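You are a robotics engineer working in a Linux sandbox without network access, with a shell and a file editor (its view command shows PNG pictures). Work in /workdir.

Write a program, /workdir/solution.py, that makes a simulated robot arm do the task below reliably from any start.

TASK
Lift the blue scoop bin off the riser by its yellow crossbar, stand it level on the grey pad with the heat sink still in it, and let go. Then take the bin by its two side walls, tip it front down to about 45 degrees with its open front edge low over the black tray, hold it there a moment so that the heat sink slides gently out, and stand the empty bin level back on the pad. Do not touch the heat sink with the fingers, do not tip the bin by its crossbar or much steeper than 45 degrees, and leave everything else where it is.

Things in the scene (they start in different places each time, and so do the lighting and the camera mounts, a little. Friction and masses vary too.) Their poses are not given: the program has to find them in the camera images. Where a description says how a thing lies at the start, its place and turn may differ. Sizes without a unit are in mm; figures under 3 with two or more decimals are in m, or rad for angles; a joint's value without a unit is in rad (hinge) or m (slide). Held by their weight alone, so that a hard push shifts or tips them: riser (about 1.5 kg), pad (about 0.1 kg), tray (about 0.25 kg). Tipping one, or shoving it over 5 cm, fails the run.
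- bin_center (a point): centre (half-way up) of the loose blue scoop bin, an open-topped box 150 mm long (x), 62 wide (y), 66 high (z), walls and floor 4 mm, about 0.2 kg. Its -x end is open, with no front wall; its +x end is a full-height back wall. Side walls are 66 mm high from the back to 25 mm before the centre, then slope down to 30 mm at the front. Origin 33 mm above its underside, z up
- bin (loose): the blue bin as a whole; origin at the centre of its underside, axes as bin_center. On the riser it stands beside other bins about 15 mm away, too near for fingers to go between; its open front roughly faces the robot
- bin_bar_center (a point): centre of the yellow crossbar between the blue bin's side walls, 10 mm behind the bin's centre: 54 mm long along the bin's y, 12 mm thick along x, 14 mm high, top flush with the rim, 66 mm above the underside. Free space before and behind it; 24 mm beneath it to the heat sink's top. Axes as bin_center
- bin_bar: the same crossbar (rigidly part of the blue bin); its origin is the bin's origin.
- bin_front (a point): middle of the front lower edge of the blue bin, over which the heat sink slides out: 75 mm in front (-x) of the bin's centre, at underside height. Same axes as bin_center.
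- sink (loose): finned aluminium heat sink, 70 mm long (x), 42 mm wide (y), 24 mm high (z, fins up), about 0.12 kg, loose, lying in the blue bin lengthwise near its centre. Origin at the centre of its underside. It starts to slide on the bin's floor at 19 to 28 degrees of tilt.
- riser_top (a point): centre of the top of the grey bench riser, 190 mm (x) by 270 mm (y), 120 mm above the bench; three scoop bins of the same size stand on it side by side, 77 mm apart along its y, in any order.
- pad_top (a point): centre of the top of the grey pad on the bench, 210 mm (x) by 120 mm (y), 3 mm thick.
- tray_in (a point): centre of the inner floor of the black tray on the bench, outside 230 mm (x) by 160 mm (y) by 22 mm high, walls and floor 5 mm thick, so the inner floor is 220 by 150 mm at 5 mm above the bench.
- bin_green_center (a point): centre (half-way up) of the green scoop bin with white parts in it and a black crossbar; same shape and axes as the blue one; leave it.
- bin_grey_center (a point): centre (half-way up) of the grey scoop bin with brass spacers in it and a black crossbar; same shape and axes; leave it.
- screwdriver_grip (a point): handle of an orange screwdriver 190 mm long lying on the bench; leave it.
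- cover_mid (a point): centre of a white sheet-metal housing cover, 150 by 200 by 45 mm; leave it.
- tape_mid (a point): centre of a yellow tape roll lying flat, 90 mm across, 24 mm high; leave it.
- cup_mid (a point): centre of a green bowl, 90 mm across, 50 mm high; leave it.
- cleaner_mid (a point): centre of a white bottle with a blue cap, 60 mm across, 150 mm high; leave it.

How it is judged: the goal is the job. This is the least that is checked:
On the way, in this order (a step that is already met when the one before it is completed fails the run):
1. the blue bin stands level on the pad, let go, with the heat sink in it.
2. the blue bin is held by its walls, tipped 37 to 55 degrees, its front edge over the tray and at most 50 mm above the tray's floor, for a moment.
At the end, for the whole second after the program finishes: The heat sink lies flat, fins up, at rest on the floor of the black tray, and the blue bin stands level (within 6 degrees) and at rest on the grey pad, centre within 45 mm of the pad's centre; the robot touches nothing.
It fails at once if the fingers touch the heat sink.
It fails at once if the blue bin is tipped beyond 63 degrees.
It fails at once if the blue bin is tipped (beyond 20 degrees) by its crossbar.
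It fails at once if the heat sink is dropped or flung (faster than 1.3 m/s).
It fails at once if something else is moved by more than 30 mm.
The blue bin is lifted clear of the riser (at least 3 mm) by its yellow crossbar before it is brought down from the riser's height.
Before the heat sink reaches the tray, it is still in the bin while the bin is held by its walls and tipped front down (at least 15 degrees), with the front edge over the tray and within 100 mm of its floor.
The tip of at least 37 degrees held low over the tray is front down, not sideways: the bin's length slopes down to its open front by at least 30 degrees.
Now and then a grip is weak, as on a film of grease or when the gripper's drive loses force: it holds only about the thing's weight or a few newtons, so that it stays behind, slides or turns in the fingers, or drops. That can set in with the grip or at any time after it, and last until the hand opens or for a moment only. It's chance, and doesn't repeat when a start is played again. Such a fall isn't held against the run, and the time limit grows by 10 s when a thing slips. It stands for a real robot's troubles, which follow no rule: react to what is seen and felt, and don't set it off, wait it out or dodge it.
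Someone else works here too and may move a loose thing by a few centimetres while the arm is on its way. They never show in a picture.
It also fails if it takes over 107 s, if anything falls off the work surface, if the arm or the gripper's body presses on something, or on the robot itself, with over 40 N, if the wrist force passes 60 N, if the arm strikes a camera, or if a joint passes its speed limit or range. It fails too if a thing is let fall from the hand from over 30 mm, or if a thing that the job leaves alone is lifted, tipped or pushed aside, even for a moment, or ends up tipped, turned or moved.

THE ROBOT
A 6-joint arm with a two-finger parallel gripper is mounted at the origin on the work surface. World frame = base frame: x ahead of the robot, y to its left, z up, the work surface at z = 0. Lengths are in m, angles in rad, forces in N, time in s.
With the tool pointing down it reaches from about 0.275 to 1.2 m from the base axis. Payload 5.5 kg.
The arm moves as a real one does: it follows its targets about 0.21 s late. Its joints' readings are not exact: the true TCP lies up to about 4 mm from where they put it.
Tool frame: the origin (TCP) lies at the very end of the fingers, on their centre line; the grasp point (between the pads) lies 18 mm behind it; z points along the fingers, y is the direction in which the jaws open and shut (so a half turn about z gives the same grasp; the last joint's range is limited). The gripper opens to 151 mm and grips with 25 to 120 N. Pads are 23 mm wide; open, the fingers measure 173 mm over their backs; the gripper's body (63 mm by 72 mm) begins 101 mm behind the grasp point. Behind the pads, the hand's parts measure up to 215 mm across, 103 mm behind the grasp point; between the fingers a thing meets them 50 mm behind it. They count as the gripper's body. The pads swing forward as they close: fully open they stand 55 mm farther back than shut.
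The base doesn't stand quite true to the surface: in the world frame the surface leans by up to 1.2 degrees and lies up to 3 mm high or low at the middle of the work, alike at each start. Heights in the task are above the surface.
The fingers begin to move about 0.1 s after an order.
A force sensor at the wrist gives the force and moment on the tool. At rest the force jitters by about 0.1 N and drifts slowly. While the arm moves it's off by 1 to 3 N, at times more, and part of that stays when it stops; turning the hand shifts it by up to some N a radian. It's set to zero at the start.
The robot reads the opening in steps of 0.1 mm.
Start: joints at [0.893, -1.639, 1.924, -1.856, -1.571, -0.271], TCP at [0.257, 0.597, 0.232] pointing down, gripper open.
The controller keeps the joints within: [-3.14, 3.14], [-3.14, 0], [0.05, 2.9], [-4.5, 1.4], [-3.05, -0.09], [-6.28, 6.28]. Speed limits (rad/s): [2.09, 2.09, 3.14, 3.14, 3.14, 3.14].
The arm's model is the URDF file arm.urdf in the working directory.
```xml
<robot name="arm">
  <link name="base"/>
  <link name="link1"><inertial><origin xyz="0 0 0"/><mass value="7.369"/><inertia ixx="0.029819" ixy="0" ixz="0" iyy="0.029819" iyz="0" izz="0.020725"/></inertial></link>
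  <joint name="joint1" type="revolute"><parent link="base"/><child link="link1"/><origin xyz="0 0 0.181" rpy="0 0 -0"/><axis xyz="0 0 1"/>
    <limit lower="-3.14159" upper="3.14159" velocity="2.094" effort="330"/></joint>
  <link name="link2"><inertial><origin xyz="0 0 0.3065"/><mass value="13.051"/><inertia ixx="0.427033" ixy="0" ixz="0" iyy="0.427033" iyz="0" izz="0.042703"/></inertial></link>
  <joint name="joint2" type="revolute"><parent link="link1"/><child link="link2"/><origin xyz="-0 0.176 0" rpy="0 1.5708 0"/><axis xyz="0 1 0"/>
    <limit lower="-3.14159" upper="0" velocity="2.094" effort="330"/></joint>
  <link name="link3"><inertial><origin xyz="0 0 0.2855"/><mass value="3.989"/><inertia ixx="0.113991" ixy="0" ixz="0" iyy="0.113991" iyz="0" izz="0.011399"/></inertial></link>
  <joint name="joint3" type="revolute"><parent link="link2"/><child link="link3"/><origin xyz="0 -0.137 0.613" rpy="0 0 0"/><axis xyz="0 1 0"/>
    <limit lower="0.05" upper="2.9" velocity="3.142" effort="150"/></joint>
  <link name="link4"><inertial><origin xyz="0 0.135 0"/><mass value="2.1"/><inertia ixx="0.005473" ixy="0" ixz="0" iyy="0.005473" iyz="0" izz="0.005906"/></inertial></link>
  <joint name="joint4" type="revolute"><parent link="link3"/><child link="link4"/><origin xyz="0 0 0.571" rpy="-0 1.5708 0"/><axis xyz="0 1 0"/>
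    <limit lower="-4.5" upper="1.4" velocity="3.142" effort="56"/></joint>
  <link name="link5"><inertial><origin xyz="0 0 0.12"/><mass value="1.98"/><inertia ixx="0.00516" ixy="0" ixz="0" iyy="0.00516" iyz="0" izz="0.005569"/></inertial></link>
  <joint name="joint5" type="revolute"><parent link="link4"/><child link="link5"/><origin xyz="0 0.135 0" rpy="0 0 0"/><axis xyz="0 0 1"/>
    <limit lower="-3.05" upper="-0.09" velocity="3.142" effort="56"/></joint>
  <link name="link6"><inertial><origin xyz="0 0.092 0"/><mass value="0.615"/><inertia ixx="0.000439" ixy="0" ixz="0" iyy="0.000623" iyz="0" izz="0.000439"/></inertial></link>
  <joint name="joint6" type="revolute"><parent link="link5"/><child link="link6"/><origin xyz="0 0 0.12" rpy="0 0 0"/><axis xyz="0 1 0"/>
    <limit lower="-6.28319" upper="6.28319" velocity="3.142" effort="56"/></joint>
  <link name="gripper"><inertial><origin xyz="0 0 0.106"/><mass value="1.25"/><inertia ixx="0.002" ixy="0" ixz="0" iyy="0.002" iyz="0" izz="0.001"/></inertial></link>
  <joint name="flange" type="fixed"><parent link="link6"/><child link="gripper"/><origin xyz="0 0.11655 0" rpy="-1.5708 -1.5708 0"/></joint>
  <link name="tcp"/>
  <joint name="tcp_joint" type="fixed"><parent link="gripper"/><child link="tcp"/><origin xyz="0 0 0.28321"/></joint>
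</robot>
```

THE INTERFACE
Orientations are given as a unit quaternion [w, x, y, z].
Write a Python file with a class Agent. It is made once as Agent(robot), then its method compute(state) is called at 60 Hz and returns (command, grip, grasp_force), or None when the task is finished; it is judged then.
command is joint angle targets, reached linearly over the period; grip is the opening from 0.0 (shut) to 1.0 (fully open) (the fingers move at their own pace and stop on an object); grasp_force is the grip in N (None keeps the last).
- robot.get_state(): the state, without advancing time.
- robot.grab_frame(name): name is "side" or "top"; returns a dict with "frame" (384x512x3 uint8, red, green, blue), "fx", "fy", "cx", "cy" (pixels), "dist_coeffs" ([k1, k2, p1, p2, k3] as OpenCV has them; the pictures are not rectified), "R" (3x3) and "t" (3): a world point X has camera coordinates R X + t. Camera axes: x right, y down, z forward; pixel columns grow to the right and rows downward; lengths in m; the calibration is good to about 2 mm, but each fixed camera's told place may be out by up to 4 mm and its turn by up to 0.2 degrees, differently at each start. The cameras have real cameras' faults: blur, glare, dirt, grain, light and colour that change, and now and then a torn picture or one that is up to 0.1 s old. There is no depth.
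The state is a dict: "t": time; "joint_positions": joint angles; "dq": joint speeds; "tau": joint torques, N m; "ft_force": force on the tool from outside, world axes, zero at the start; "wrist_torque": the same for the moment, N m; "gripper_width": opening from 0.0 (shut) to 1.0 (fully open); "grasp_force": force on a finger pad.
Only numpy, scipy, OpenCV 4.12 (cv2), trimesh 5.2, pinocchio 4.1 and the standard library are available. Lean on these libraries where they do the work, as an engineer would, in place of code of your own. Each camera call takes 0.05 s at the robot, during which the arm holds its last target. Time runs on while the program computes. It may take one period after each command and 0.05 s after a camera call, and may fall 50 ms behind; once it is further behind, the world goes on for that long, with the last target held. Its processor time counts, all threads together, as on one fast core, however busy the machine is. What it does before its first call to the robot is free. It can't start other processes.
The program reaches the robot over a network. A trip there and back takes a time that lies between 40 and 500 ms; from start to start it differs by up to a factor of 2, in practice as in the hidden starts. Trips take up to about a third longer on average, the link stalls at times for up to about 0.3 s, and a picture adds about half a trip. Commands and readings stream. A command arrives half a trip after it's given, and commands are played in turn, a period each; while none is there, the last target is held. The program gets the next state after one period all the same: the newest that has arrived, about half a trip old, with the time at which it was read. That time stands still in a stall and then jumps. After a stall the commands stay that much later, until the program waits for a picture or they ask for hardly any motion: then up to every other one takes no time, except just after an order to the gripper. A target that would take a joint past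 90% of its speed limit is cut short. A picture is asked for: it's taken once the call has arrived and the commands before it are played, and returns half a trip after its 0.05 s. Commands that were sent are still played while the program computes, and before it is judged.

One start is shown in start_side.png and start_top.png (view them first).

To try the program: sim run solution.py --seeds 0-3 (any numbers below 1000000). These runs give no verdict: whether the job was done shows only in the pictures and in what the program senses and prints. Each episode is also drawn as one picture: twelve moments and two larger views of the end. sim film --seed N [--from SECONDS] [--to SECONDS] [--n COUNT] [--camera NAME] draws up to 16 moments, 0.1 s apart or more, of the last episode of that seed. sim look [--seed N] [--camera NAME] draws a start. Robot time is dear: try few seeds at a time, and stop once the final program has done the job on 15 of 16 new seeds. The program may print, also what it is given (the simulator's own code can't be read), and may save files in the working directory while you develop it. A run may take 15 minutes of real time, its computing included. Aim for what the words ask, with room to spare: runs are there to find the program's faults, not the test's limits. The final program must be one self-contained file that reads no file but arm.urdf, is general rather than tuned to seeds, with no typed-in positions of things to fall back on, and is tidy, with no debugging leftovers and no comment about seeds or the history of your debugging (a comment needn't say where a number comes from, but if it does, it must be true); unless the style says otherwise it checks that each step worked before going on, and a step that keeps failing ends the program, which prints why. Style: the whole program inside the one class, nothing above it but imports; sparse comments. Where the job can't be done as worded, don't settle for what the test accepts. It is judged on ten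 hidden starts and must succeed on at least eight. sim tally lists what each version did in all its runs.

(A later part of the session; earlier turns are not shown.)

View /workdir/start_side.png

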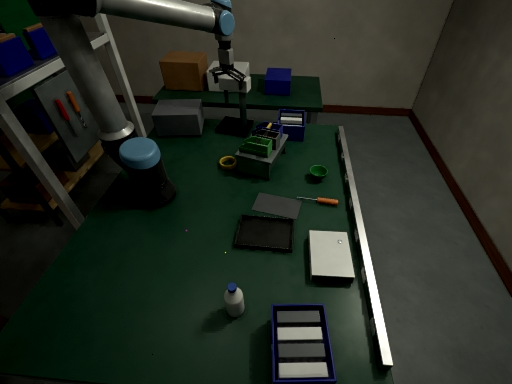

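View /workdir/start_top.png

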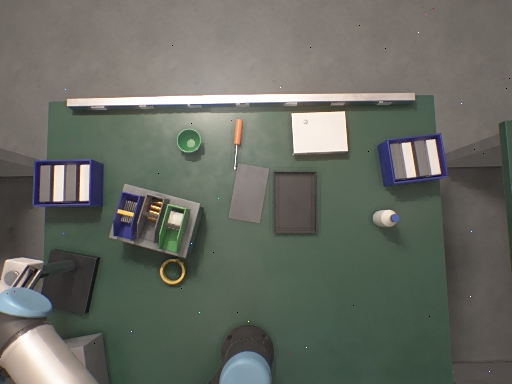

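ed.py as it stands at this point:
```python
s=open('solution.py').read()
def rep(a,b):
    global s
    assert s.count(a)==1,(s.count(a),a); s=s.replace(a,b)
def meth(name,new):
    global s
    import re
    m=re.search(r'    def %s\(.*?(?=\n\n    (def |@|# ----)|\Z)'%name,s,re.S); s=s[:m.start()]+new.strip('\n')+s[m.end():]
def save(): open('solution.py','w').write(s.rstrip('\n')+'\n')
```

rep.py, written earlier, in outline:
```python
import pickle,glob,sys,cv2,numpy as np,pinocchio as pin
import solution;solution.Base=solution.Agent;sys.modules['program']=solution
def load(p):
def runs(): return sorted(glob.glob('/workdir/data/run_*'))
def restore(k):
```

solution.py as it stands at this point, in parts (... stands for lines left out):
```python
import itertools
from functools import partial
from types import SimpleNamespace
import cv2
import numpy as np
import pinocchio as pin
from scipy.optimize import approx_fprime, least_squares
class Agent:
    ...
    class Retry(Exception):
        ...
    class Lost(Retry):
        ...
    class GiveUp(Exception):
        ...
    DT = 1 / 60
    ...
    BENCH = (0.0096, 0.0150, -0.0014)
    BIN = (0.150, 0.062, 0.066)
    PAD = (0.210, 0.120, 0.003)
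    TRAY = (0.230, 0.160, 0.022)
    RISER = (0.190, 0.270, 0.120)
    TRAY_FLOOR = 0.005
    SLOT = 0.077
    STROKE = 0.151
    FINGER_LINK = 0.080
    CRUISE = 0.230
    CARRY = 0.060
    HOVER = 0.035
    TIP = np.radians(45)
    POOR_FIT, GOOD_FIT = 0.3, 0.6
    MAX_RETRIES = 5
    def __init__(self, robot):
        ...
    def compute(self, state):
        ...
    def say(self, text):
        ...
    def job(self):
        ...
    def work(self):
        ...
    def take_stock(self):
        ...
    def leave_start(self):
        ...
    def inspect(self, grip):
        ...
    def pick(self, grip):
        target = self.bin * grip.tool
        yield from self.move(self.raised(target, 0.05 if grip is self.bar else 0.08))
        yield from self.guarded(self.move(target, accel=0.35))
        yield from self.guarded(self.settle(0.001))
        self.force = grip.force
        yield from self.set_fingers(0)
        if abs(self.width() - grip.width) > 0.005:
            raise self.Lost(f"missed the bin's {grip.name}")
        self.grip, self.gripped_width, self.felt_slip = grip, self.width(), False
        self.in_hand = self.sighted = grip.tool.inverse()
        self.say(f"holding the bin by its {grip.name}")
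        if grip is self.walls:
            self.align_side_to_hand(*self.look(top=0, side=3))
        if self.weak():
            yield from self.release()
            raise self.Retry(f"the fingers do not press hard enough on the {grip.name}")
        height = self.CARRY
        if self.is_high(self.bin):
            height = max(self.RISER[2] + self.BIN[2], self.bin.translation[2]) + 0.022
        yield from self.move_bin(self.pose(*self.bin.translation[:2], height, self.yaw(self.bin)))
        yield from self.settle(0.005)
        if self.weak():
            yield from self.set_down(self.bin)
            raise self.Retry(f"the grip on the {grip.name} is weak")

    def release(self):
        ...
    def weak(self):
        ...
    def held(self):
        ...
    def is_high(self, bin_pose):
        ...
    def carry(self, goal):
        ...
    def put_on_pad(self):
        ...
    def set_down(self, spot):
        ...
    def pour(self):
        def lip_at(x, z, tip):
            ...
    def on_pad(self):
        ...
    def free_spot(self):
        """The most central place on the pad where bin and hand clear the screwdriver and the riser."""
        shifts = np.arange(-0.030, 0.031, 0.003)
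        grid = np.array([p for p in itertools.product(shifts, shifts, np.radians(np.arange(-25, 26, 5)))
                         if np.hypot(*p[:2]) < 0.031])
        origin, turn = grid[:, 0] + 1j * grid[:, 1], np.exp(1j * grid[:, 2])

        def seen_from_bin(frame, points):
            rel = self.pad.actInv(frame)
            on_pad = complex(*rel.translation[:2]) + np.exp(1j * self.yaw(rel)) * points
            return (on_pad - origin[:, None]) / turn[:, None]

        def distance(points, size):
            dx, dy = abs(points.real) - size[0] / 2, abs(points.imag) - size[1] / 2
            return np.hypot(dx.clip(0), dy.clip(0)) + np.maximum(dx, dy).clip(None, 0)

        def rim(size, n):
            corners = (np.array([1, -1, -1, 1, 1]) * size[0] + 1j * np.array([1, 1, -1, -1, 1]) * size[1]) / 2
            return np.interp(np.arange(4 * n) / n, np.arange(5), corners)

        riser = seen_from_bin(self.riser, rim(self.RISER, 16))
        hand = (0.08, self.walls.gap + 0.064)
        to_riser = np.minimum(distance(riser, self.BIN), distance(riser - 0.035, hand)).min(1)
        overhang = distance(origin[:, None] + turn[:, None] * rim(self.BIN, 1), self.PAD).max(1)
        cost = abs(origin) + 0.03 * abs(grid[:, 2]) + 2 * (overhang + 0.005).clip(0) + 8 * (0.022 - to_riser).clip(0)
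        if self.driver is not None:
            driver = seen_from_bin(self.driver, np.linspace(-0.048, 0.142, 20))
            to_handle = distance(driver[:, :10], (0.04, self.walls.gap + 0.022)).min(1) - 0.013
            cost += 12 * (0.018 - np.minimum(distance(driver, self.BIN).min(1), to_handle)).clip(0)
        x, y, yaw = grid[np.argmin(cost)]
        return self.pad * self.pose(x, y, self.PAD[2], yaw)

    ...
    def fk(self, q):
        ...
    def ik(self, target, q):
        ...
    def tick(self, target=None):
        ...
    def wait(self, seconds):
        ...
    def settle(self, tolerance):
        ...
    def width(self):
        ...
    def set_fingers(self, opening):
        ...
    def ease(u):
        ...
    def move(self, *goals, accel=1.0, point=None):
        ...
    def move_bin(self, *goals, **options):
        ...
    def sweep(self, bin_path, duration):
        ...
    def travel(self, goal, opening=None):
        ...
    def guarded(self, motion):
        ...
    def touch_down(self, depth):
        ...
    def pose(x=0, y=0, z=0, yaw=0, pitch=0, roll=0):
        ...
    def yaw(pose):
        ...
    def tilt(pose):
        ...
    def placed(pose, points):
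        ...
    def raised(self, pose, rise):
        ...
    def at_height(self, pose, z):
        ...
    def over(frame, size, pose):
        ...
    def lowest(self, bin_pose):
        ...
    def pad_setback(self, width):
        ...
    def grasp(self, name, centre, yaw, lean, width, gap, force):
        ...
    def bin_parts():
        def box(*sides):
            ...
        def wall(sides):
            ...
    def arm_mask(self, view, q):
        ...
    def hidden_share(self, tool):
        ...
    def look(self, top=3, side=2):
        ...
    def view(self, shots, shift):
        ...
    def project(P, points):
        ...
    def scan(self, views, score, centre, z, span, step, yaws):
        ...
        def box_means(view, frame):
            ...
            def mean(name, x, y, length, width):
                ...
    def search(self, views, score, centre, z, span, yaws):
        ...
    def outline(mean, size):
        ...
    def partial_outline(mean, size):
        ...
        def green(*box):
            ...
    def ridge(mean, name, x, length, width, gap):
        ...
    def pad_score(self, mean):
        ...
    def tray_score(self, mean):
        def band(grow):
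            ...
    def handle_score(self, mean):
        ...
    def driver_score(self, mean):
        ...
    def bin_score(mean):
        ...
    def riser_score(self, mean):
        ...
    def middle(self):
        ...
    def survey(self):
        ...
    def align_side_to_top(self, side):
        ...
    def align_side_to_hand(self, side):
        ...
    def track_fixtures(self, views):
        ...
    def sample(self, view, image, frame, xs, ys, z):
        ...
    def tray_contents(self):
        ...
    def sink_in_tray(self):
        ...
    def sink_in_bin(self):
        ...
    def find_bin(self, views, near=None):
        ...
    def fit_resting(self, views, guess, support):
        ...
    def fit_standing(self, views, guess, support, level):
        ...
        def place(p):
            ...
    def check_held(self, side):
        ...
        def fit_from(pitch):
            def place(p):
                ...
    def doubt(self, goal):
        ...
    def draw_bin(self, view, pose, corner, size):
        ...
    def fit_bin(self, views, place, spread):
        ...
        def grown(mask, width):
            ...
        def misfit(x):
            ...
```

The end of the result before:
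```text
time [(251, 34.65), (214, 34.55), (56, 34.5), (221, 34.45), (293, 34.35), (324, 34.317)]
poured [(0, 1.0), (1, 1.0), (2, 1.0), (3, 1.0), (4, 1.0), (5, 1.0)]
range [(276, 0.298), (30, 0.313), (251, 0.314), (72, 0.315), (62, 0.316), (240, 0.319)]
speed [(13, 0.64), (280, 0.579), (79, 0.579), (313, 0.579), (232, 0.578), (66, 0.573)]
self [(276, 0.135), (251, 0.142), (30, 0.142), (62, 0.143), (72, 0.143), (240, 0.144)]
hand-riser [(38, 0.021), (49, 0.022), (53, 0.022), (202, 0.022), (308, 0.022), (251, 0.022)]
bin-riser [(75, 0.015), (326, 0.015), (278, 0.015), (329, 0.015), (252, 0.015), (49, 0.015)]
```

```bash
cd /workdir; python - <<'E'
from ed import *
rep("self.bin.translation[2]) + 0.022","self.bin.translation[2]) + 0.03")
rep("""        cost = abs(origin) + 0.03 * abs(grid[:, 2]) + 2 * (overhang + 0.005).clip(0) + 8 * (0.022 - to_riser).clip(0)
""","""        to_tray = distance(seen_from_bin(self.tray, rim(self.TRAY, 16)), self.BIN).min(1)
        cost = abs(origin) + 0.03 * abs(grid[:, 2]) + 2 * (overhang + 0.005).clip(0)
        cost += 8 * (0.022 - np.minimum(to_riser, to_tray)).clip(0)
""")
rep("clear the screwdriver and the riser.","clear the screwdriver, riser and tray.")
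save()
E
cat solution.py; awk 'length>120{print FILENAME":"FNR}' solution.py
```

```bash
cd /workdir; sleep 1; mk(){ (cat solution.py hooks.py; echo "WHEN='''$2'''; FOR=$3"; cat drop.py $4) > dev$1.py; sim run dev$1.py --seeds $1; }
mk 108 "s.grip is s.bar and B.translation[2]>.19 and np.hypot(*s.bin.actInv(B).translation[:2])>0.01" 8 > o1 &
mk 106 "s.grip is s.walls and s.poured and s.tilt(B)<.05 and np.hypot(*s.pad.actInv(B).translation[:2])<0.2" 10 > o3 &
mk 109 "s.grip is s.walls and s.tilt(B)>0.3" 4 > o4 &
wait; cat o1 o3 o4
```

```text
import itertools
from functools import partial
from types import SimpleNamespace

import cv2
import numpy as np
import pinocchio as pin
from scipy.optimize import approx_fprime, least_squares


class Agent:
    """Fetches the blue bin by its bar, regrips it by its walls and pours the heat sink into the tray.

    Poses are in the bench frame (z = 0 on the work surface). The job is a generator that
    yields once per control period.
    """

    class Retry(Exception):
        """A step did not work: carry on from where the bin now stands."""

    class Lost(Retry):
        """A step did not work and the bin must be searched for."""

    class GiveUp(Exception):
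        """The job cannot be finished."""

    DT = 1 / 60
    # Bench in the base frame (height, pitch, roll), from touching it at four places.
    BENCH = (0.0096, 0.0150, -0.0014)
    BIN = (0.150, 0.062, 0.066)
    PAD = (0.210, 0.120, 0.003)
    TRAY = (0.230, 0.160, 0.022)
    RISER = (0.190, 0.270, 0.120)
    TRAY_FLOOR = 0.005
    SLOT = 0.077
    STROKE = 0.151
    FINGER_LINK = 0.080
    CRUISE = 0.230
    CARRY = 0.060
    HOVER = 0.035
    TIP = np.radians(45)
    POOR_FIT, GOOD_FIT = 0.3, 0.6
    MAX_RETRIES = 5

    def __init__(self, robot):
        cv2.setNumThreads(1)
        self.robot = robot
        self.model = pin.buildModelFromUrdf("arm.urdf")
        self.data = self.model.createData()
        self.tcp = self.model.getFrameId("tcp")
        self.bench = self.pose(z=self.BENCH[0], pitch=self.BENCH[1], roll=self.BENCH[2])
        self.parts = self.bin_parts()
        self.bar = self.grasp("bar", (0.010, 0.061), np.pi / 2, 0, 0.012, 0.052, 40)
        # Leaning back for the wall grip keeps the wrist clear of the base when the bin is tipped.
        self.walls = self.grasp("walls", (0.008, 0.038), 0, np.radians(25), 0.062, 0.090, 60)
        self.state = self.q = self.lookout = None
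        self.opening, self.force = self.STROKE, 30
        self.bin = self.pad = self.tray = self.riser = self.driver = None
        self.grip = self.gripped_width = self.in_hand = self.sighted = None
        self.felt_slip = False
        self.loaded, self.tipped, self.poured = True, False, False
        self.views = self.empty_tray = None
        self.side_shift = np.zeros(2)
        self.steps = self.job()

    def compute(self, state):
        self.state = state
        try:
            next(self.steps)
        except StopIteration:
            return None
        except self.GiveUp as why:
            self.say(f"giving up: {why}")
            return None
        return self.q.copy(), self.opening / self.STROKE, self.force

    def say(self, text):
        print(f"{self.state['t']:5.1f} s  {text}")

    # ---- the job ----

    def job(self):
        self.q = np.array(self.state["joint_positions"], float)
        self.survey()
        yield from self.leave_start()
        lost = False
        for _ in range(self.MAX_RETRIES + 1):
            try:
                if lost:
                    yield from self.release()
                    yield from self.take_stock()
                yield from self.work()
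                self.say("done: the heat sink is in the tray and the bin is on the pad")
                return
            except self.Retry as why:
                self.say(why)
                lost = isinstance(why, self.Lost)
        raise self.GiveUp("too many steps failed")

    def work(self):
        if not self.on_pad():
            grip = self.bar if self.tilt(self.bin) < np.radians(12) else self.walls
            yield from self.inspect(grip)
            yield from self.pick(grip)
            yield from self.put_on_pad()
            if self.tipped:
                yield from self.take_stock()
        if not self.poured:
            yield from self.inspect(self.walls)
            if not self.on_pad():
                raise self.Retry("the bin is not on the pad")
            yield from self.pick(self.walls)
            yield from self.pour()
            yield from self.put_on_pad()
            yield from self.take_stock()
        if not self.poured:
            raise self.Retry("the bin has not been tipped out")
        if not self.on_pad():
            raise self.Retry("the empty bin is not on the pad")
        if not self.sink_in_tray():
            raise self.GiveUp("the heat sink is seen neither in the bin nor in the tray")

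    def take_stock(self):
        """Stand back where the arm hides nothing and find out where everything is."""
        yield from self.travel(self.lookout)
        yield from self.settle(0.003)
        self.views = self.look()
        self.find_bin(self.views)
        self.track_fixtures(self.views)
        self.loaded = self.sink_in_bin()
        if self.tipped and self.on_pad() and self.sink_in_tray():
            self.loaded = False
        self.poured = self.poured and not self.loaded

    def leave_start(self):
        """Rise toward the base with the hand still open: a fixture stands right beside it."""
        start = self.fk(self.q)
        inward = -start.translation[:2] / np.linalg.norm(start.translation[:2])
        self.lookout = self.pose(*(0.12 * inward), 0.09) * start
        yield from self.move(self.lookout)

    def inspect(self, grip):
        """Hover just over the bin, leaning out of the top camera's way, and measure it afresh."""
        target = self.bin * grip.tool
        if grip is self.walls:
            above, turns = self.raised(target, 0.12), ((0, 0.2, 0), (0.35, 0.2, 0), (0.6, 0.3, 0))
        else:
            above = self.at_height(target, max(self.CRUISE, target.translation[2] + 0.065))
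            turns = ((-0.45, 0, 0), (-0.6, 0, 0), (0, 0.55, 0), (0.45, 0, 0))
        leans = [pin.SE3(pin.exp3(np.array(turn, float)) @ above.rotation, above.translation) for turn in turns]
        yield from self.travel(min(leans, key=self.hidden_share), opening=grip.gap)
        yield from self.settle(0.002)
        views = self.look(side=0 if self.is_high(self.bin) else 2)
        self.find_bin(views, near=self.bin)
        if grip is self.walls:
            self.track_fixtures(views)

    def pick(self, grip):
        target = self.bin * grip.tool
        yield from self.move(self.raised(target, 0.05 if grip is self.bar else 0.08))
        yield from self.guarded(self.move(target, accel=0.35))
        yield from self.guarded(self.settle(0.001))
        self.force = grip.force
        yield from self.set_fingers(0)
        if abs(self.width() - grip.width) > 0.005:
            raise self.Lost(f"missed the bin's {grip.name}")
        self.grip, self.gripped_width, self.felt_slip = grip, self.width(), False
        self.in_hand = self.sighted = grip.tool.inverse()
        self.say(f"holding the bin by its {grip.name}")
        if grip is self.walls:
            self.align_side_to_hand(*self.look(top=0, side=3))
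        if self.weak():
            yield from self.release()
            raise self.Retry(f"the fingers do not press hard enough on the {grip.name}")
        height = self.CARRY
        if self.is_high(self.bin):
            height = max(self.RISER[2] + self.BIN[2], self.bin.translation[2]) + 0.03
        yield from self.move_bin(self.pose(*self.bin.translation[:2], height, self.yaw(self.bin)))
        yield from self.settle(0.005)
        if self.weak():
            yield from self.set_down(self.bin)
            raise self.Retry(f"the grip on the {grip.name} is weak")

    def release(self):
        if self.grip:
            opening, self.grip = self.grip.gap, None
        else:
            yield from self.set_fingers(self.opening)
            opening = self.opening or self.width() + 0.015
        yield from self.set_fingers(opening)

    def weak(self):
        return self.state["grasp_force"] < 0.4 * self.force

    def held(self):
        return self.fk(self.q) * self.in_hand

    def is_high(self, bin_pose):
        return bin_pose.translation[2] > self.RISER[2] - 0.02

    def carry(self, goal):
        """Take the held bin across at its present height, then down to a pose."""
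        yield from self.move_bin(self.at_height(goal, max(self.held().translation[2], self.CARRY)), goal)
        yield from self.settle(0.002)

    def put_on_pad(self):
        yield from self.carry(self.raised(self.free_spot(), self.HOVER))
        for _ in range(3):
            views = self.look(top=0, side=3)
            shifted, moved = self.check_held(views[0]), self.track_fixtures(views)
            if not (shifted or moved):
                break
            yield from self.move_bin(self.raised(self.free_spot(), self.HOVER), accel=0.5)
            yield from self.settle(0.002)
        yield from self.set_down(self.free_spot())

    def set_down(self, spot):
        margin = 0.006 + self.doubt(spot)
        yield from self.move_bin(self.raised(spot, margin), accel=0.15)
        yield from self.settle(0.001)
        yield from self.touch_down(margin + 0.010)
        yield from self.release()
        self.bin = spot

    def pour(self):
        def lip_at(x, z, tip):
            return self.tray * self.pose(x, 0, z, pitch=-tip) * self.pose(self.BIN[0] / 2)

        start = 0.005
        yield from self.carry(lip_at(start, self.CARRY, 0))
        views = self.look(top=1, side=3)
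        self.track_fixtures(views)
        if self.check_held(views[-1]) or self.weak():
            yield from self.put_on_pad()
            raise self.Retry("the grip on the walls is not firm enough to pour")
        yield from self.move_bin(lip_at(start, self.CARRY, 0))
        low = self.TRAY_FLOOR + (0.013 + min(self.doubt(lip_at(start, 0, self.TIP)), 0.01) if self.loaded else 0.036)
        self.tipped = True
        yield from self.sweep(lambda u: lip_at(start, self.CARRY + u * (low - self.CARRY), u * self.TIP / 3), 1.2)
        yield from self.sweep(lambda u: lip_at(start, low, self.TIP * (1 + 2 * u) / 3), 3.0)
        self.loaded = False
        for _ in range(3):
            yield from self.settle(0.002)
            yield from self.wait(0.4)
            if not self.check_held(*self.look(top=0, side=3)):
                self.poured = True
                break
            if self.weak() or self.tilt(self.grip.tool * self.in_hand) > np.radians(22):
                break
            yield from self.move_bin(lip_at(start, self.TRAY_FLOOR + 0.03, self.TIP), accel=0.15)
        tipped = self.held()
        self.say(f"tipped to {np.degrees(self.tilt(tipped)):.0f} degrees")
        # Drawing back lets the tail of the heat sink down the bin's floor onto the tray.
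        drawn = self.pose(*(0.07 * self.tray.rotation[:, 0])) * tipped
        yield from self.move_bin(drawn, accel=0.15)
        yield from self.move_bin(self.raised(drawn, self.CARRY - low), lip_at(start, self.CARRY + 0.005, 0))

    def on_pad(self):
        offset = self.pad.actInv(self.bin).translation
        return np.hypot(*offset[:2]) < 0.042 and offset[2] < 0.02 and self.tilt(self.bin) < np.radians(6)

    def free_spot(self):
        """The most central place on the pad where bin and hand clear the screwdriver, riser and tray."""
        shifts = np.arange(-0.030, 0.031, 0.003)
        grid = np.array([p for p in itertools.product(shifts, shifts, np.radians(np.arange(-25, 26, 5)))
                         if np.hypot(*p[:2]) < 0.031])
        origin, turn = grid[:, 0] + 1j * grid[:, 1], np.exp(1j * grid[:, 2])

        def seen_from_bin(frame, points):
            rel = self.pad.actInv(frame)
            on_pad = complex(*rel.translation[:2]) + np.exp(1j * self.yaw(rel)) * points
            return (on_pad - origin[:, None]) / turn[:, None]

        def distance(points, size):
            dx, dy = abs(points.real) - size[0] / 2, abs(points.imag) - size[1] / 2
            return np.hypot(dx.clip(0), dy.clip(0)) + np.maximum(dx, dy).clip(None, 0)

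        def rim(size, n):
            corners = (np.array([1, -1, -1, 1, 1]) * size[0] + 1j * np.array([1, 1, -1, -1, 1]) * size[1]) / 2
            return np.interp(np.arange(4 * n) / n, np.arange(5), corners)

        riser = seen_from_bin(self.riser, rim(self.RISER, 16))
        hand = (0.08, self.walls.gap + 0.064)
        to_riser = np.minimum(distance(riser, self.BIN), distance(riser - 0.035, hand)).min(1)
        overhang = distance(origin[:, None] + turn[:, None] * rim(self.BIN, 1), self.PAD).max(1)
        to_tray = distance(seen_from_bin(self.tray, rim(self.TRAY, 16)), self.BIN).min(1)
        cost = abs(origin) + 0.03 * abs(grid[:, 2]) + 2 * (overhang + 0.005).clip(0)
        cost += 8 * (0.022 - np.minimum(to_riser, to_tray)).clip(0)
        if self.driver is not None:
            driver = seen_from_bin(self.driver, np.linspace(-0.048, 0.142, 20))
            to_handle = distance(driver[:, :10], (0.04, self.walls.gap + 0.022)).min(1) - 0.013
            cost += 12 * (0.018 - np.minimum(distance(driver, self.BIN).min(1), to_handle)).clip(0)
        x, y, yaw = grid[np.argmin(cost)]
        return self.pad * self.pose(x, y, self.PAD[2], yaw)

    # ---- motion ----

    def fk(self, q):
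        pin.framesForwardKinematics(self.model, self.data, np.asarray(q, float))
        return self.bench.actInv(self.data.oMf[self.tcp])

    def ik(self, target, q):
        for _ in range(40):
            error = pin.log6(self.fk(q).actInv(target)).vector
            if np.linalg.norm(error) < 1e-6:
                break
            jacobian = pin.computeFrameJacobian(self.model, self.data, q, self.tcp)
            step = np.linalg.lstsq(jacobian, error, rcond=1e-3)[0]
            q = q + step / max(1, abs(step).max() / 0.3)
        return q

    def tick(self, target=None):
        if target is not None:
            q = self.ik(target, self.q)
            if (q < self.model.lowerPositionLimit).any() or (q > self.model.upperPositionLimit).any():
                raise self.GiveUp("a pose is out of the arm's range")
            limit = 0.8 * self.DT * self.model.velocityLimit
            self.q = self.q + (q - self.q) / max(1, (abs(q - self.q) / limit).max())
        yield
        if self.grip:
            narrowed = self.gripped_width - self.width()
            self.felt_slip |= self.weak() or abs(narrowed) > 0.0007
            if narrowed > 0.005:
                self.grip = None
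                raise self.Lost("the bin slipped out of the fingers")

    def wait(self, seconds):
        for _ in range(round(seconds / self.DT)):
            yield from self.tick()

    def settle(self, tolerance):
        goal = self.fk(self.q)
        for _ in range(round(2 / self.DT)):
            error = pin.log6(goal.actInv(self.fk(self.state["joint_positions"])))
            if np.linalg.norm(error.linear) + 0.2 * np.linalg.norm(error.angular) < tolerance:
                return
            yield from self.tick()

    def width(self):
        return self.state["gripper_width"] * self.STROKE

    def set_fingers(self, opening):
        """Order an opening and wait until the fingers have reached it or have stopped on something."""
        self.opening = opening
< truncated lines 345-609 >
...h))
        return mean(name, x, 0, length, width) - sides

    def pad_score(self, mean):
        return self.outline(mean, self.PAD) - 2 * mean("busy", 0, 0, 0.17, 0.08)

    def tray_score(self, mean):
        def band(grow):
            inner, outer = (np.add(self.TRAY[:2], d) for d in (grow - 0.01, grow + 0.01))
            totals = [size.prod() * mean("light", 0, 0, *size) for size in (inner, outer)]
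            return (totals[1] - totals[0]) / (outer.prod() - inner.prod())

        dark_rim = (band(0.03) - band(-0.005)).clip(-0.12, 0.06)
        return self.outline(mean, self.TRAY).clip(0) * (1 + 8 * dark_rim) - 2 * mean("busy", 0, 0, 0.18, 0.11)

    def handle_score(self, mean):
        return np.min([self.ridge(mean, "orange", x, 0.02, 0.015, 0.028) for x in np.linspace(-0.036, 0.036, 5)], 0)

    def driver_score(self, mean):
        shaft = np.minimum(*(self.ridge(mean, "light", x, 0.04, 0.006, 0.012) for x in (0.075, 0.115)))
        return self.handle_score(mean) + shaft

    @staticmethod
    def bin_score(mean):
        bar = (np.minimum(*(mean("yellow", 0.01, y, 0.012, 0.025) for y in (-0.012, 0.012)))
               - np.maximum(*(mean("yellow", x, 0, 0.01, 0.05) for x in (-0.01, 0.03))))
        body = (np.minimum(mean("blue", 0.05, 0, 0.05, 0.06), mean("blue", -0.035, 0, 0.06, 0.06))
                - sum(mean("blue", 0, y, 0.15, 0.02) for y in (-0.07, 0.07)) / 2)
        return np.sqrt(bar.clip(0) * body.clip(0))

    def riser_score(self, mean):
        """The riser shows itself by its row of three bins: a blue, a green and a grey one with brass in it."""
        green, blue, brass = ([mean(name, 0, y, 0.12, 0.05) for y in (-self.SLOT, 0, self.SLOT)]
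                              for name in ("green", "blue", "orange"))
        return np.max([blue[i] + green[j] + 2 * brass[k] - abs(green[k]) - blue[k].clip(0)
                       for i, j, k in itertools.permutations(range(3))], 0)

    def middle(self):
        """The place on the bench at which the top camera points."""
        top = self.views[0]
        return top.eye - top.axis * top.eye[2] / top.axis[2]

    def survey(self):
        turns = np.radians(range(-90, 90, 6))
        for _ in range(3):
            self.views = self.look(side=3)
            views = self.views[:1]
            pad, self.pad = self.search(views, self.pad_score, self.middle(), self.PAD[2] / 2, 0.55, turns)
            tray, self.tray = self.search(views, self.tray_score, self.middle(), self.TRAY[2] / 2, 0.55, turns)
            apart = np.linalg.norm(self.pad.translation - self.tray.translation) > 0.12
            score, rough = self.search(views, self.bin_score, self.middle(), self.RISER[2] + 0.06, 0.55, turns[2::2])
            self.bin, fit = self.fit_standing(views, rough, self.RISER[2], level=True)
            if min(pad, tray, score) > 0 and apart and fit > self.POOR_FIT:
                break
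        else:
            raise self.GiveUp("the bin, the pad and the tray cannot all be seen")
        self.empty_tray = self.tray_contents()
        self.align_side_to_top(self.views[1])
        rows = [self.scan(views, self.riser_score, (self.bin * self.pose(y=y)).translation, self.RISER[2] + 0.04,
                          0, 0.005, [self.yaw(self.bin)]) for y in (-self.SLOT, 0, self.SLOT)]
        self.riser = max(rows, key=lambda hit: hit[0])[1]
        score, handle = self.scan(views, self.handle_score, self.pad.translation, 0.012, 0.45, 0.005, turns)
        if score > 0.03:
            both_ways = self.yaw(handle) + np.radians(np.r_[-12:13:2, 168:193:2])
            self.driver = self.scan(views, self.driver_score, handle.translation, 0.012, 0.012, 0.002, both_ways)[1]

    def align_side_to_top(self, side):
        """Shift the side camera's picture so that it agrees with the top one about the pad and the tray."""
        shifts, weights = [], []
        for known, size in ((self.pad, self.PAD), (self.tray, self.TRAY)):
            score, seen = self.scan([side], partial(self.partial_outline, size=size), known.translation, size[2] / 2,
                                    0.024, 0.002, [self.yaw(known)])
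            shifts.append(self.project(side.P, seen.translation) - self.project(side.P, known.translation))
            weights.append(max(score, 0.01))
        self.side_shift = np.average(shifts, axis=0, weights=weights)

    def align_side_to_hand(self, side):
        """Shift the side camera's picture so that it shows the freshly gripped bin where the hand has it."""
        known = self.held()
        seen, fit = self.fit_bin([side], lambda p: self.pose(*p) * known, [0.02, 0.02])
        shift = self.project(side.P, seen.translation) - self.project(side.P, known.translation)
        if fit > self.GOOD_FIT and np.linalg.norm(shift) < 3:
            self.side_shift = self.side_shift + shift

    def track_fixtures(self, views):
        """Follow the pad and the tray; true if either has been moved."""
        moved = False
        where = self.held() if self.grip else self.bin
        corners = self.placed(where, np.vstack(list(self.parts.values())))
        for view in views:
            view.free = view.clear.copy()
            cv2.fillConvexPoly(view.free, cv2.convexHull(self.project(view.P, corners).round().astype(np.int32)), 0)
            view.free = cv2.erode(view.free, np.ones((5, 5), np.uint8))
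            view.free_green = view.free * view.green
        for name, size in (("pad", self.PAD), ("tray", self.TRAY)):
            old, score = getattr(self, name), partial(self.partial_outline, size=size)
            stay = sum(self.scan([view], score, old.translation, size[2] / 2, 0.006, 0.002, [self.yaw(old)])[0]
                       for view in views)
            best, new = self.search(views, score, old.translation, size[2] / 2, 0.06,
                                    self.yaw(old) + np.radians(range(-18, 19, 6)))
            if best > 1.05 * stay + 0.01:
                setattr(self, name, new)
                moved = True
                self.say(f"the {name} has moved {1000 * np.linalg.norm(new.translation - old.translation):.0f} mm")
        return moved

    def sample(self, view, image, frame, xs, ys, z):
        """An image's values on a grid of points in a frame."""
        points = self.placed(frame, np.stack(np.meshgrid(xs, ys, z), -1)[:, :, 0])
        return cv2.remap(image, self.project(view.P, points).astype(np.float32), None, cv2.INTER_LINEAR)

    def tray_contents(self):
        """For each camera, how far the brightest patch as wide as the heat sink stands out from the tray's floor."""
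        xs, ys, contrasts = np.arange(-0.102, 0.103, 0.003), np.arange(-0.06, 0.061, 0.003), []
        for view in self.views:
            light = cv2.blur(self.sample(view, view.light, self.tray, xs, ys, 0.02), (3, 3))
            bumps = cv2.morphologyEx(light, cv2.MORPH_TOPHAT, np.ones((29, 29), np.uint8))
            contrasts.append(cv2.blur(bumps, (12, 12))[5:-5, 5:-5].max())
        return np.array(contrasts)

    def sink_in_tray(self):
        return (self.tray_contents() > 1.5 * self.empty_tray + 0.08).any()

    def sink_in_bin(self):
        """The bar alone hides little of the bin's blue floor; with the heat sink about half is hidden."""
        top = self.views[0]
        xs, ys = np.arange(-0.069, 0.067, 0.003), np.arange(-0.009, 0.01, 0.003)
        blue = self.sample(top, top.blue, self.bin, xs, ys, 0.025).mean(0)
        return bool(np.mean(blue < 0.5 * np.percentile(blue, 85)) > 0.3)

    def find_bin(self, views, near=None):
        """Measure the loose bin, either close to a known pose or anywhere in sight."""
        if near is None:
            centre, span, turn = self.middle(), 0.55, 80
            supports = (self.PAD[2], self.RISER[2], self.RISER[2] + self.BIN[2])
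        else:
            centre, span, turn, supports = near.translation, 0.07, 30, (self.lowest(near),)
        turns = self.yaw(self.bin) + np.radians(range(-turn, turn + 1, 10))
        fits = []
        for z in supports:
            rough = self.search(views[:1], self.bin_score, centre, z + 0.06, span, turns)[1]
            if near is not None:
                fits += [self.fit_resting(views, guess, z) for guess in (rough, near)]
            elif self.over(self.riser, self.RISER, rough) == (z >= self.RISER[2]):
                fits.append(self.fit_resting(views, rough, z))
        pose, fit = max(fits, key=lambda hit: hit[1], default=(None, 0))
        if fit < self.POOR_FIT:
            raise self.Lost("the bin is not seen clearly")
        self.bin = pose

    def fit_resting(self, views, guess, support):
        """Fit the bin level, or leaning if both cameras show that. Over the tray a lean is to be expected."""
        if support >= self.RISER[2] / 2:
            views = views[:1]
        level, fit = self.fit_standing(views, guess, support, level=True)
        if len(views) > 1:
            leaning, leaning_fit = self.fit_standing(views, level, support, level=False)
            if self.over(self.tray, np.add(self.TRAY, 0.04), level):
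                return leaning, leaning_fit
            if leaning_fit > fit + 0.05 and self.tilt(leaning) > np.radians(8):
                return leaning, leaning_fit
        return level, fit

    def fit_standing(self, views, guess, support, level):
        """Fit a bin that rests on a surface at the given height."""
        def place(p):
            pose = self.pose(*(guess.translation[:2] + p[:2]), 0, self.yaw(guess) + p[2], *p[3:])
            return self.raised(pose, support - self.lowest(pose))

        return self.fit_bin(views, place, [0.02, 0.02, 0.25] + ([] if level else [0.2, 0.2]))

    def check_held(self, side):
        """True if the bin has clearly slid or turned between the pads. A lesser sighting only adds clearance."""
        tool, believed = self.fk(self.q), self.held()
        pivot = self.pose(*self.in_hand.actInv(self.grip.tool.actInv(self.grip.centre)))
        can_turn = self.grip is self.walls

        def fit_from(pitch):
            def place(p):
                return believed * pivot * self.pose(p[0], 0, p[1], pitch=pitch + sum(p[2:])) * pivot.inverse()

            return self.fit_bin([side], place, [0.02, 0.02] + [0.25] * can_turn)

        seen, fit = max(map(fit_from, (0, -0.3, 0.3, 0.6) if can_turn else (0,)), key=lambda hit: hit[1])
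        if fit < self.POOR_FIT:
            return False
        self.sighted = tool.actInv(seen)
        sunk = (believed * pivot).translation[2] - (seen * pivot).translation[2]
        turned = self.tilt(believed.actInv(seen))
        shifted = can_turn and fit > self.GOOD_FIT and (sunk > 0.015 or turned > np.radians(7 if self.felt_slip else 10))
        if shifted:
            self.say(f"the bin has slid {1000 * sunk:.0f} mm and turned {np.degrees(turned):.0f} degrees in the fingers")
            self.in_hand = self.sighted
        return shifted

    def doubt(self, goal):
        """How much lower than planned the bin may hang when it is taken to a goal."""
        tool = goal * self.in_hand.inverse()
        lowest = min(self.lowest(tool * hold) for hold in (self.in_hand, self.sighted, self.grip.tool.inverse()))
        return self.lowest(goal) - lowest + (0.008 if self.felt_slip else 0)

    def draw_bin(self, view, pose, corner, size):
        """Coverage of a patch by the bar, the heat sink, and the bin's differently lit walls and floor."""
        eye = pose.actInv(view.eye)
        near = [name for name, outside in (("left", eye[1] > 0.027), ("right", eye[1] < -0.027),
                                           ("back", eye[0] > 0.071)) if outside]
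        layers = [("floor", 6)] + [(name, 3) for name in ("left", "right", "back") if name not in near]
        layers += [("sink", 2)] * self.loaded + [("bar", 1)] + [(name, 4 + (name == "back")) for name in near]
        P = view.P @ pose.homogeneous
        labels = np.zeros((4 * size, 4 * size), np.uint8)
        for name, label in layers:
            pixels = ((self.project(P, self.parts[name]) - corner + 0.5) * 4 - 0.5) * 16
            cv2.fillConvexPoly(labels, cv2.convexHull(pixels.astype(np.int32)), label, shift=4)
        cover = [cv2.resize(cv2.inRange(labels, label, label), (size, size), interpolation=cv2.INTER_AREA)
                 for label in range(1, 7)]
        return cv2.GaussianBlur(cv2.merge(cover).astype(np.float32) / 255, (0, 0), 0.9)

    def fit_bin(self, views, place, spread):
        """Adjust the parameters of place() until the drawn bin explains the views' blue and yellow.

        Returns the pose and the share of the colour variance explained.
        """
        n, size, spread = len(spread), 80, np.array(spread)
        first = place(np.zeros(n))

        def grown(mask, width):
            return cv2.dilate(mask.astype(np.uint8), np.ones((width, width), np.uint8)) > 0

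        patches = []
        for view in views:
            corner = np.round(self.project(view.P, first.act(np.array([0, 0, 0.033]))) - size / 2)
            blue, yellow, clear = (cv2.getRectSubPix(m, (size, size), (corner + (size - 1) / 2).tolist())
                                   for m in (view.blue, view.yellow, view.clear))
            cover = self.draw_bin(view, first, corner, size)
            body = cover.sum(2) > 0.5
            terms = [(blue.clip(0), grown(body, 11) & (clear > 0.5), slice(1, None))]
            if (clear[cover[..., 0] > 0.4] > 0.5).sum() > 20:
                terms.append((yellow, grown(cover[..., 0] > 0.2, 9) & grown(body, 3) & (clear > 0.5), slice(None)))
            if (clear[body] > 0.5).sum() > 100:
                patches.append((view, corner, [((m[use] - m[use].mean()) / (m[use].std() + 1e-6), use, channels)
                                               for m, use, channels in terms]))
        if not patches:
            return first, 0.0

        def misfit(x):
            # The cameras never quite agree, so a second view may shift a little.
            shifts = np.r_[0, 0, x[n:]].reshape(-1, 2)
            pose, errors = place(x[:n] * spread), []
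            for (view, corner, terms), shift in zip(patches, shifts):
                cover = self.draw_bin(view, pose, corner + shift, size)
                for seen, use, channels in terms:
                    A = np.column_stack([cover[use][:, channels], np.ones(len(seen))])
                    errors.append(seen - A @ np.linalg.solve(A.T @ A + 1e-3 * np.eye(A.shape[1]), A.T @ seen))
            return np.concatenate(errors + [x[:n], 4 * x[n:]])

        x = np.zeros(n + 2 * len(patches) - 2)
        delta = np.r_[np.full(n, 0.08), np.full(len(x) - n, 0.4)]
        result = least_squares(misfit, x, lambda x: (approx_fprime(x, misfit, delta) + approx_fprime(x, misfit, -delta)) / 2,
                               max_nfev=10, xtol=1e-2, ftol=1e-3)
        return place(result.x[:n] * spread), 1 - float(np.mean(result.fun ** 2))
solution.py:587
solution.py:798
solution.py:800
solution.py:866
```

```text
seed 108: ran (34.21 s, 2.07 s of it while the program computed)
  peaks (forces smoothed over 0.04 s; joint_speed as a share of its limit): {'wrist_N': 7.77, 'joint_speed': 0.48}
  printed:
    /workdir/data/run_1799223339205279818.pkl
       bin moved [0.3 1.3 0. ] yaw 0.9 tilt 0.0 on pad [100. 255. 120.]
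      8.6 s  holding the bin by its bar
      9.2 s  the bin slipped out of the fingers
       bin moved [ 3.8 -1.3  0. ] yaw 0.5 tilt 0.0 on pad [103. 252. 120.]
       tray [0.06 0.12] [0.06 0.15] in bin True
       bin moved [0.  0.5 0. ] yaw 0.8 tilt 0.0 on pad [104. 253. 120.]
     19.9 s  holding the bin by its bar
       DROP at 21.5 [0.611 0.249 0.216] 0
     22.0 s  the bin slipped out of the fingers
     25.5 s  the bin is not seen clearly
     27.3 s  the bin is not seen clearly
     29.2 s  the bin is not seen clearly
     31.0 s  the bin is not seen clearly
     31.0 s  giving up: too many steps failed
seed 108 drawn, picture: /workdir/pics/film_36_108.png
1 run
seed 106: ran (47.13 s, 1.26 s of it while the program computed)
  peaks (forces smoothed over 0.04 s; joint_speed as a share of its limit): {'wrist_N': 9.81, 'joint_speed': 0.39}
  printed:
    /workdir/data/run_1799223339089019545.pkl
       bin moved [-0.2  0.3  0. ] yaw -0.1 tilt 0.0 on pad [ 80. 359. 120.]
      7.8 s  holding the bin by its bar
       touch z 3.0
       bin moved [ 0.1 -2.3  0. ] yaw -0.1 tilt 0.0 on pad [ 0. -2.  3.]
     26.4 s  holding the bin by its walls
       side shift [ 0.5 -0.8] [0.3 1.3]
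     35.3 s  tipped to 45 degrees
       DROP at 39.9 [ 0.607 -0.171  0.065] 0
     40.3 s  the bin slipped out of the fingers
       bin moved [ -5.6 -29.4   0. ] yaw -1.6 tilt 0.0 on pad [ -6. -32.   3.]
       tray [0.85 0.64] [0.05 0.11] in bin False
     44.6 s  done: the heat sink is in the tray and the bin is on the pad
seed 106 drawn, picture: /workdir/pics/film_34_106.png
1 run
seed 109: ran (67.55 s, 1.76 s of it while the program computed)
  peaks (forces smoothed over 0.04 s; joint_speed as a share of its limit): {'wrist_N': 12.2, 'joint_speed': 0.54}
  printed:
    /workdir/data/run_1799223339088366285.pkl
       bin moved [0.1 1.6 0. ] yaw 0.6 tilt 0.0 on pad [  3. 505. 120.]
      8.7 s  holding the bin by its bar
       touch z 3.3
       bin moved [-2.3 -3.6  0. ] yaw 0.2 tilt 0.0 on pad [-2. -4.  3.]
     30.1 s  holding the bin by its walls
       side shift [ 0.6 -3. ] [ 0.2 -0.5]
       DROP at 37.5 [ 0.45  -0.39   0.043] 17
     39.9 s  the bin has slid 18 mm and turned 2 degrees in the fingers
     43.0 s  tipped to 45 degrees
     49.1 s  the tray has moved 13 mm
       touch z 4.8
       bin moved [ 1.3 -8.2  0. ] yaw -0.4 tilt 0.0 on pad [ 1. -8.  3.]
       tray [0.23 1.12] [0.1  0.17] in bin False
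     64.2 s  done: the heat sink is in the tray and the bin is on the pad
seed 109 drawn, picture: /workdir/pics/film_35_109.png
1 run
```

View /workdir/pics/film_36_108.png

```bash
cd /workdir; python - <<'E'
from rep import *
L,K,S=load([p for p in runs() if '3339205279818' in p][0])
k=K[-1];a,vs=restore(k);a.views=vs
of=a.fit_bin;a.fit_bin=lambda *x:(r:=of(*x),print(r[0].translation,r[1]))[0]
o=a.search;a.search=lambda *x:(r:=o(*x),print('search',x[3],r[0],r[1].translation,a.yaw(r[1])))[0]
try:a.find_bin(vs)
except Exception as e:print(e)
cv2.imwrite('/tmp/a.png',np.hstack([cv2.resize(s[0]['frame'][y:y+130,x:x+160,::-1],None,fx=5,fy=5,interpolation=cv2.INTER_CUBIC) for s,(x,y) in zip(k['shots'],((90,120),(200,90)))]))
for l in L[(L[:,0]>8.3)&(L[:,0]<9.3)][::4]: print('%.2f'%l[0],(l[[3,6]]*1e3).round(1),l[7:10].round(1),l[13:16].round(2))
E
```

View /tmp/a.png

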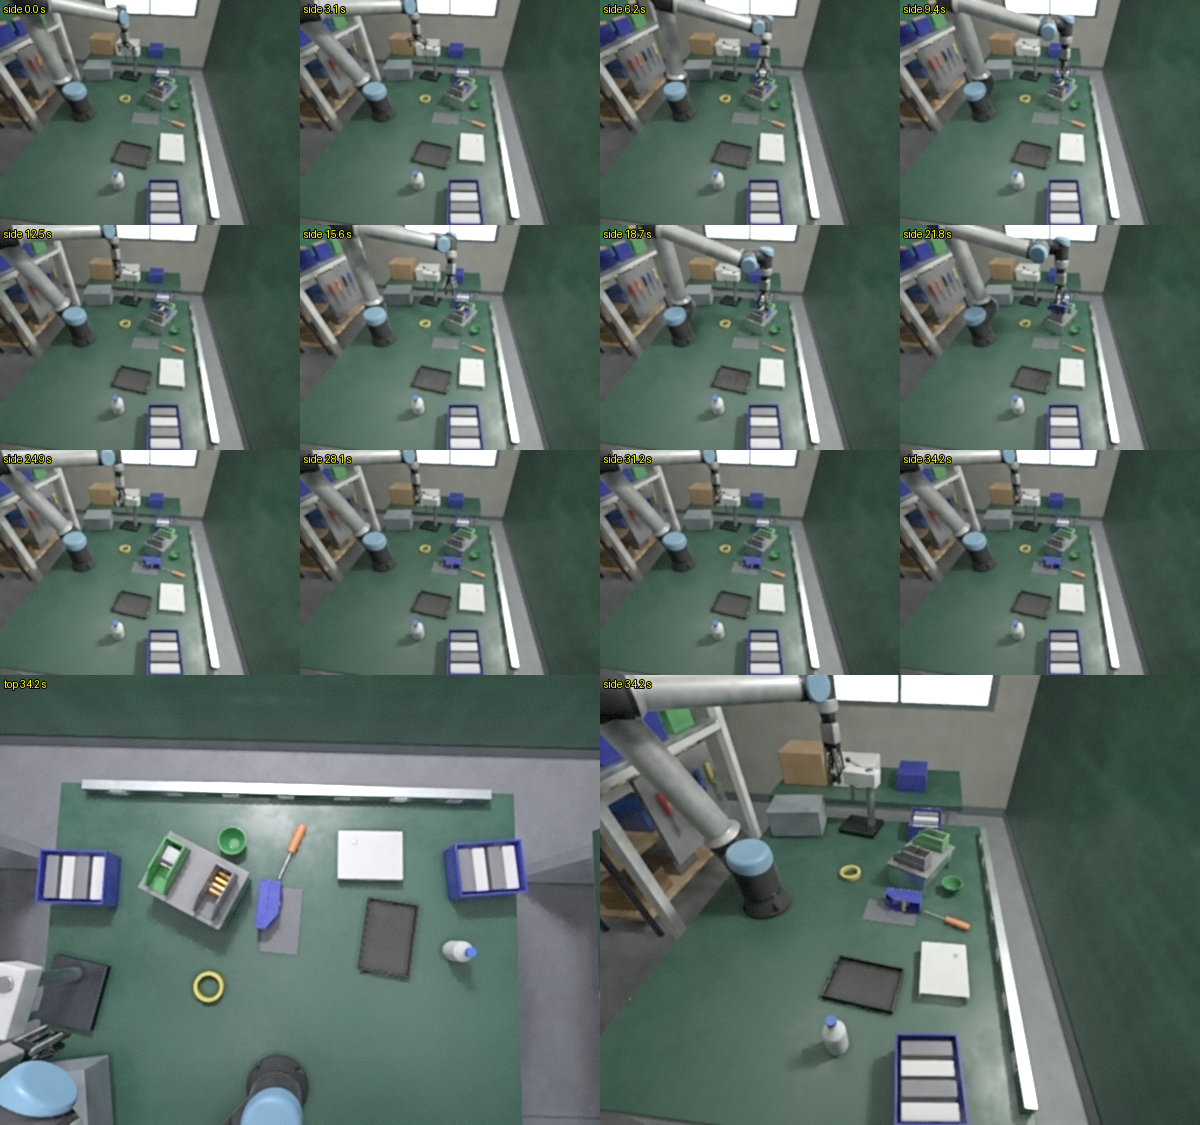

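```text
search 0.063 0.1076301783323288 [ 0.642 -0.701  0.   ] -0.9168291167614611
[ 0.645 -0.691  0.003] 0.204126064833148
[ 0.646 -0.686  0.005] 0.3193360203643114
search 0.18 0.1040465459227562 [0.638 0.505 0.   ] 1.0902995230320178
search 0.246 0.11556077003479004 [0.633 0.486 0.   ] -1.8767602053583423
the bin is not seen clearly
8.31 [162.8 162.8] [ 0.3 -0.2 -0.5] [28.31  0.    0.  ]
8.38 [162.8 162.8] [ 1.3 -0.2 -0.2] [17.63  0.02  0.  ]
8.43 [162.8 163.1] [ 5.1 -1.1  0.9] [ 9.56 41.41  0.  ]
8.51 [162.8 163.2] [ 0.3 -0.5  3.3] [ 9.56 42.43  0.  ]
8.57 [162.8 163.2] [ 0.2 -0.5  3.4] [ 9.56 42.43  0.  ]
8.63 [163.4 163.2] [ 0.2 -0.5  3.3] [ 9.56 42.4   0.  ]
8.71 [166.9 163. ] [ 0.8 -0.5  0.7] [11.3  13.86  0.  ]
8.78 [174.6 163. ] [ 0.8 -0.6  0.5] [11.55  8.96  0.  ]
8.84 [186.5 162.9] [ 0.9 -0.6  0.2] [11.55  8.61  0.  ]
8.91 [201.3 163.1] [ 0.5 -0.5 -1.3] [11.55  8.43  0.  ]
8.97 [217.2 164.1] [ 0.4 -0.4 -1.9] [11.55  8.15  0.  ]
9.04 [232.4 167.4] [ 1.1 -0.5 -2.2] [11.55  7.38  0.  ]
9.11 [244.9 173.7] [ 0.6  0.5 -2.8] [11.55  6.14  0.  ]
9.18 [253.5 183.2] [-0.4  0.8 -0.7] [11.42  5.84  0.  ]
9.24 [256.2 195.3] [-1.  0.  0.] [0.87 0.   0.02]
```

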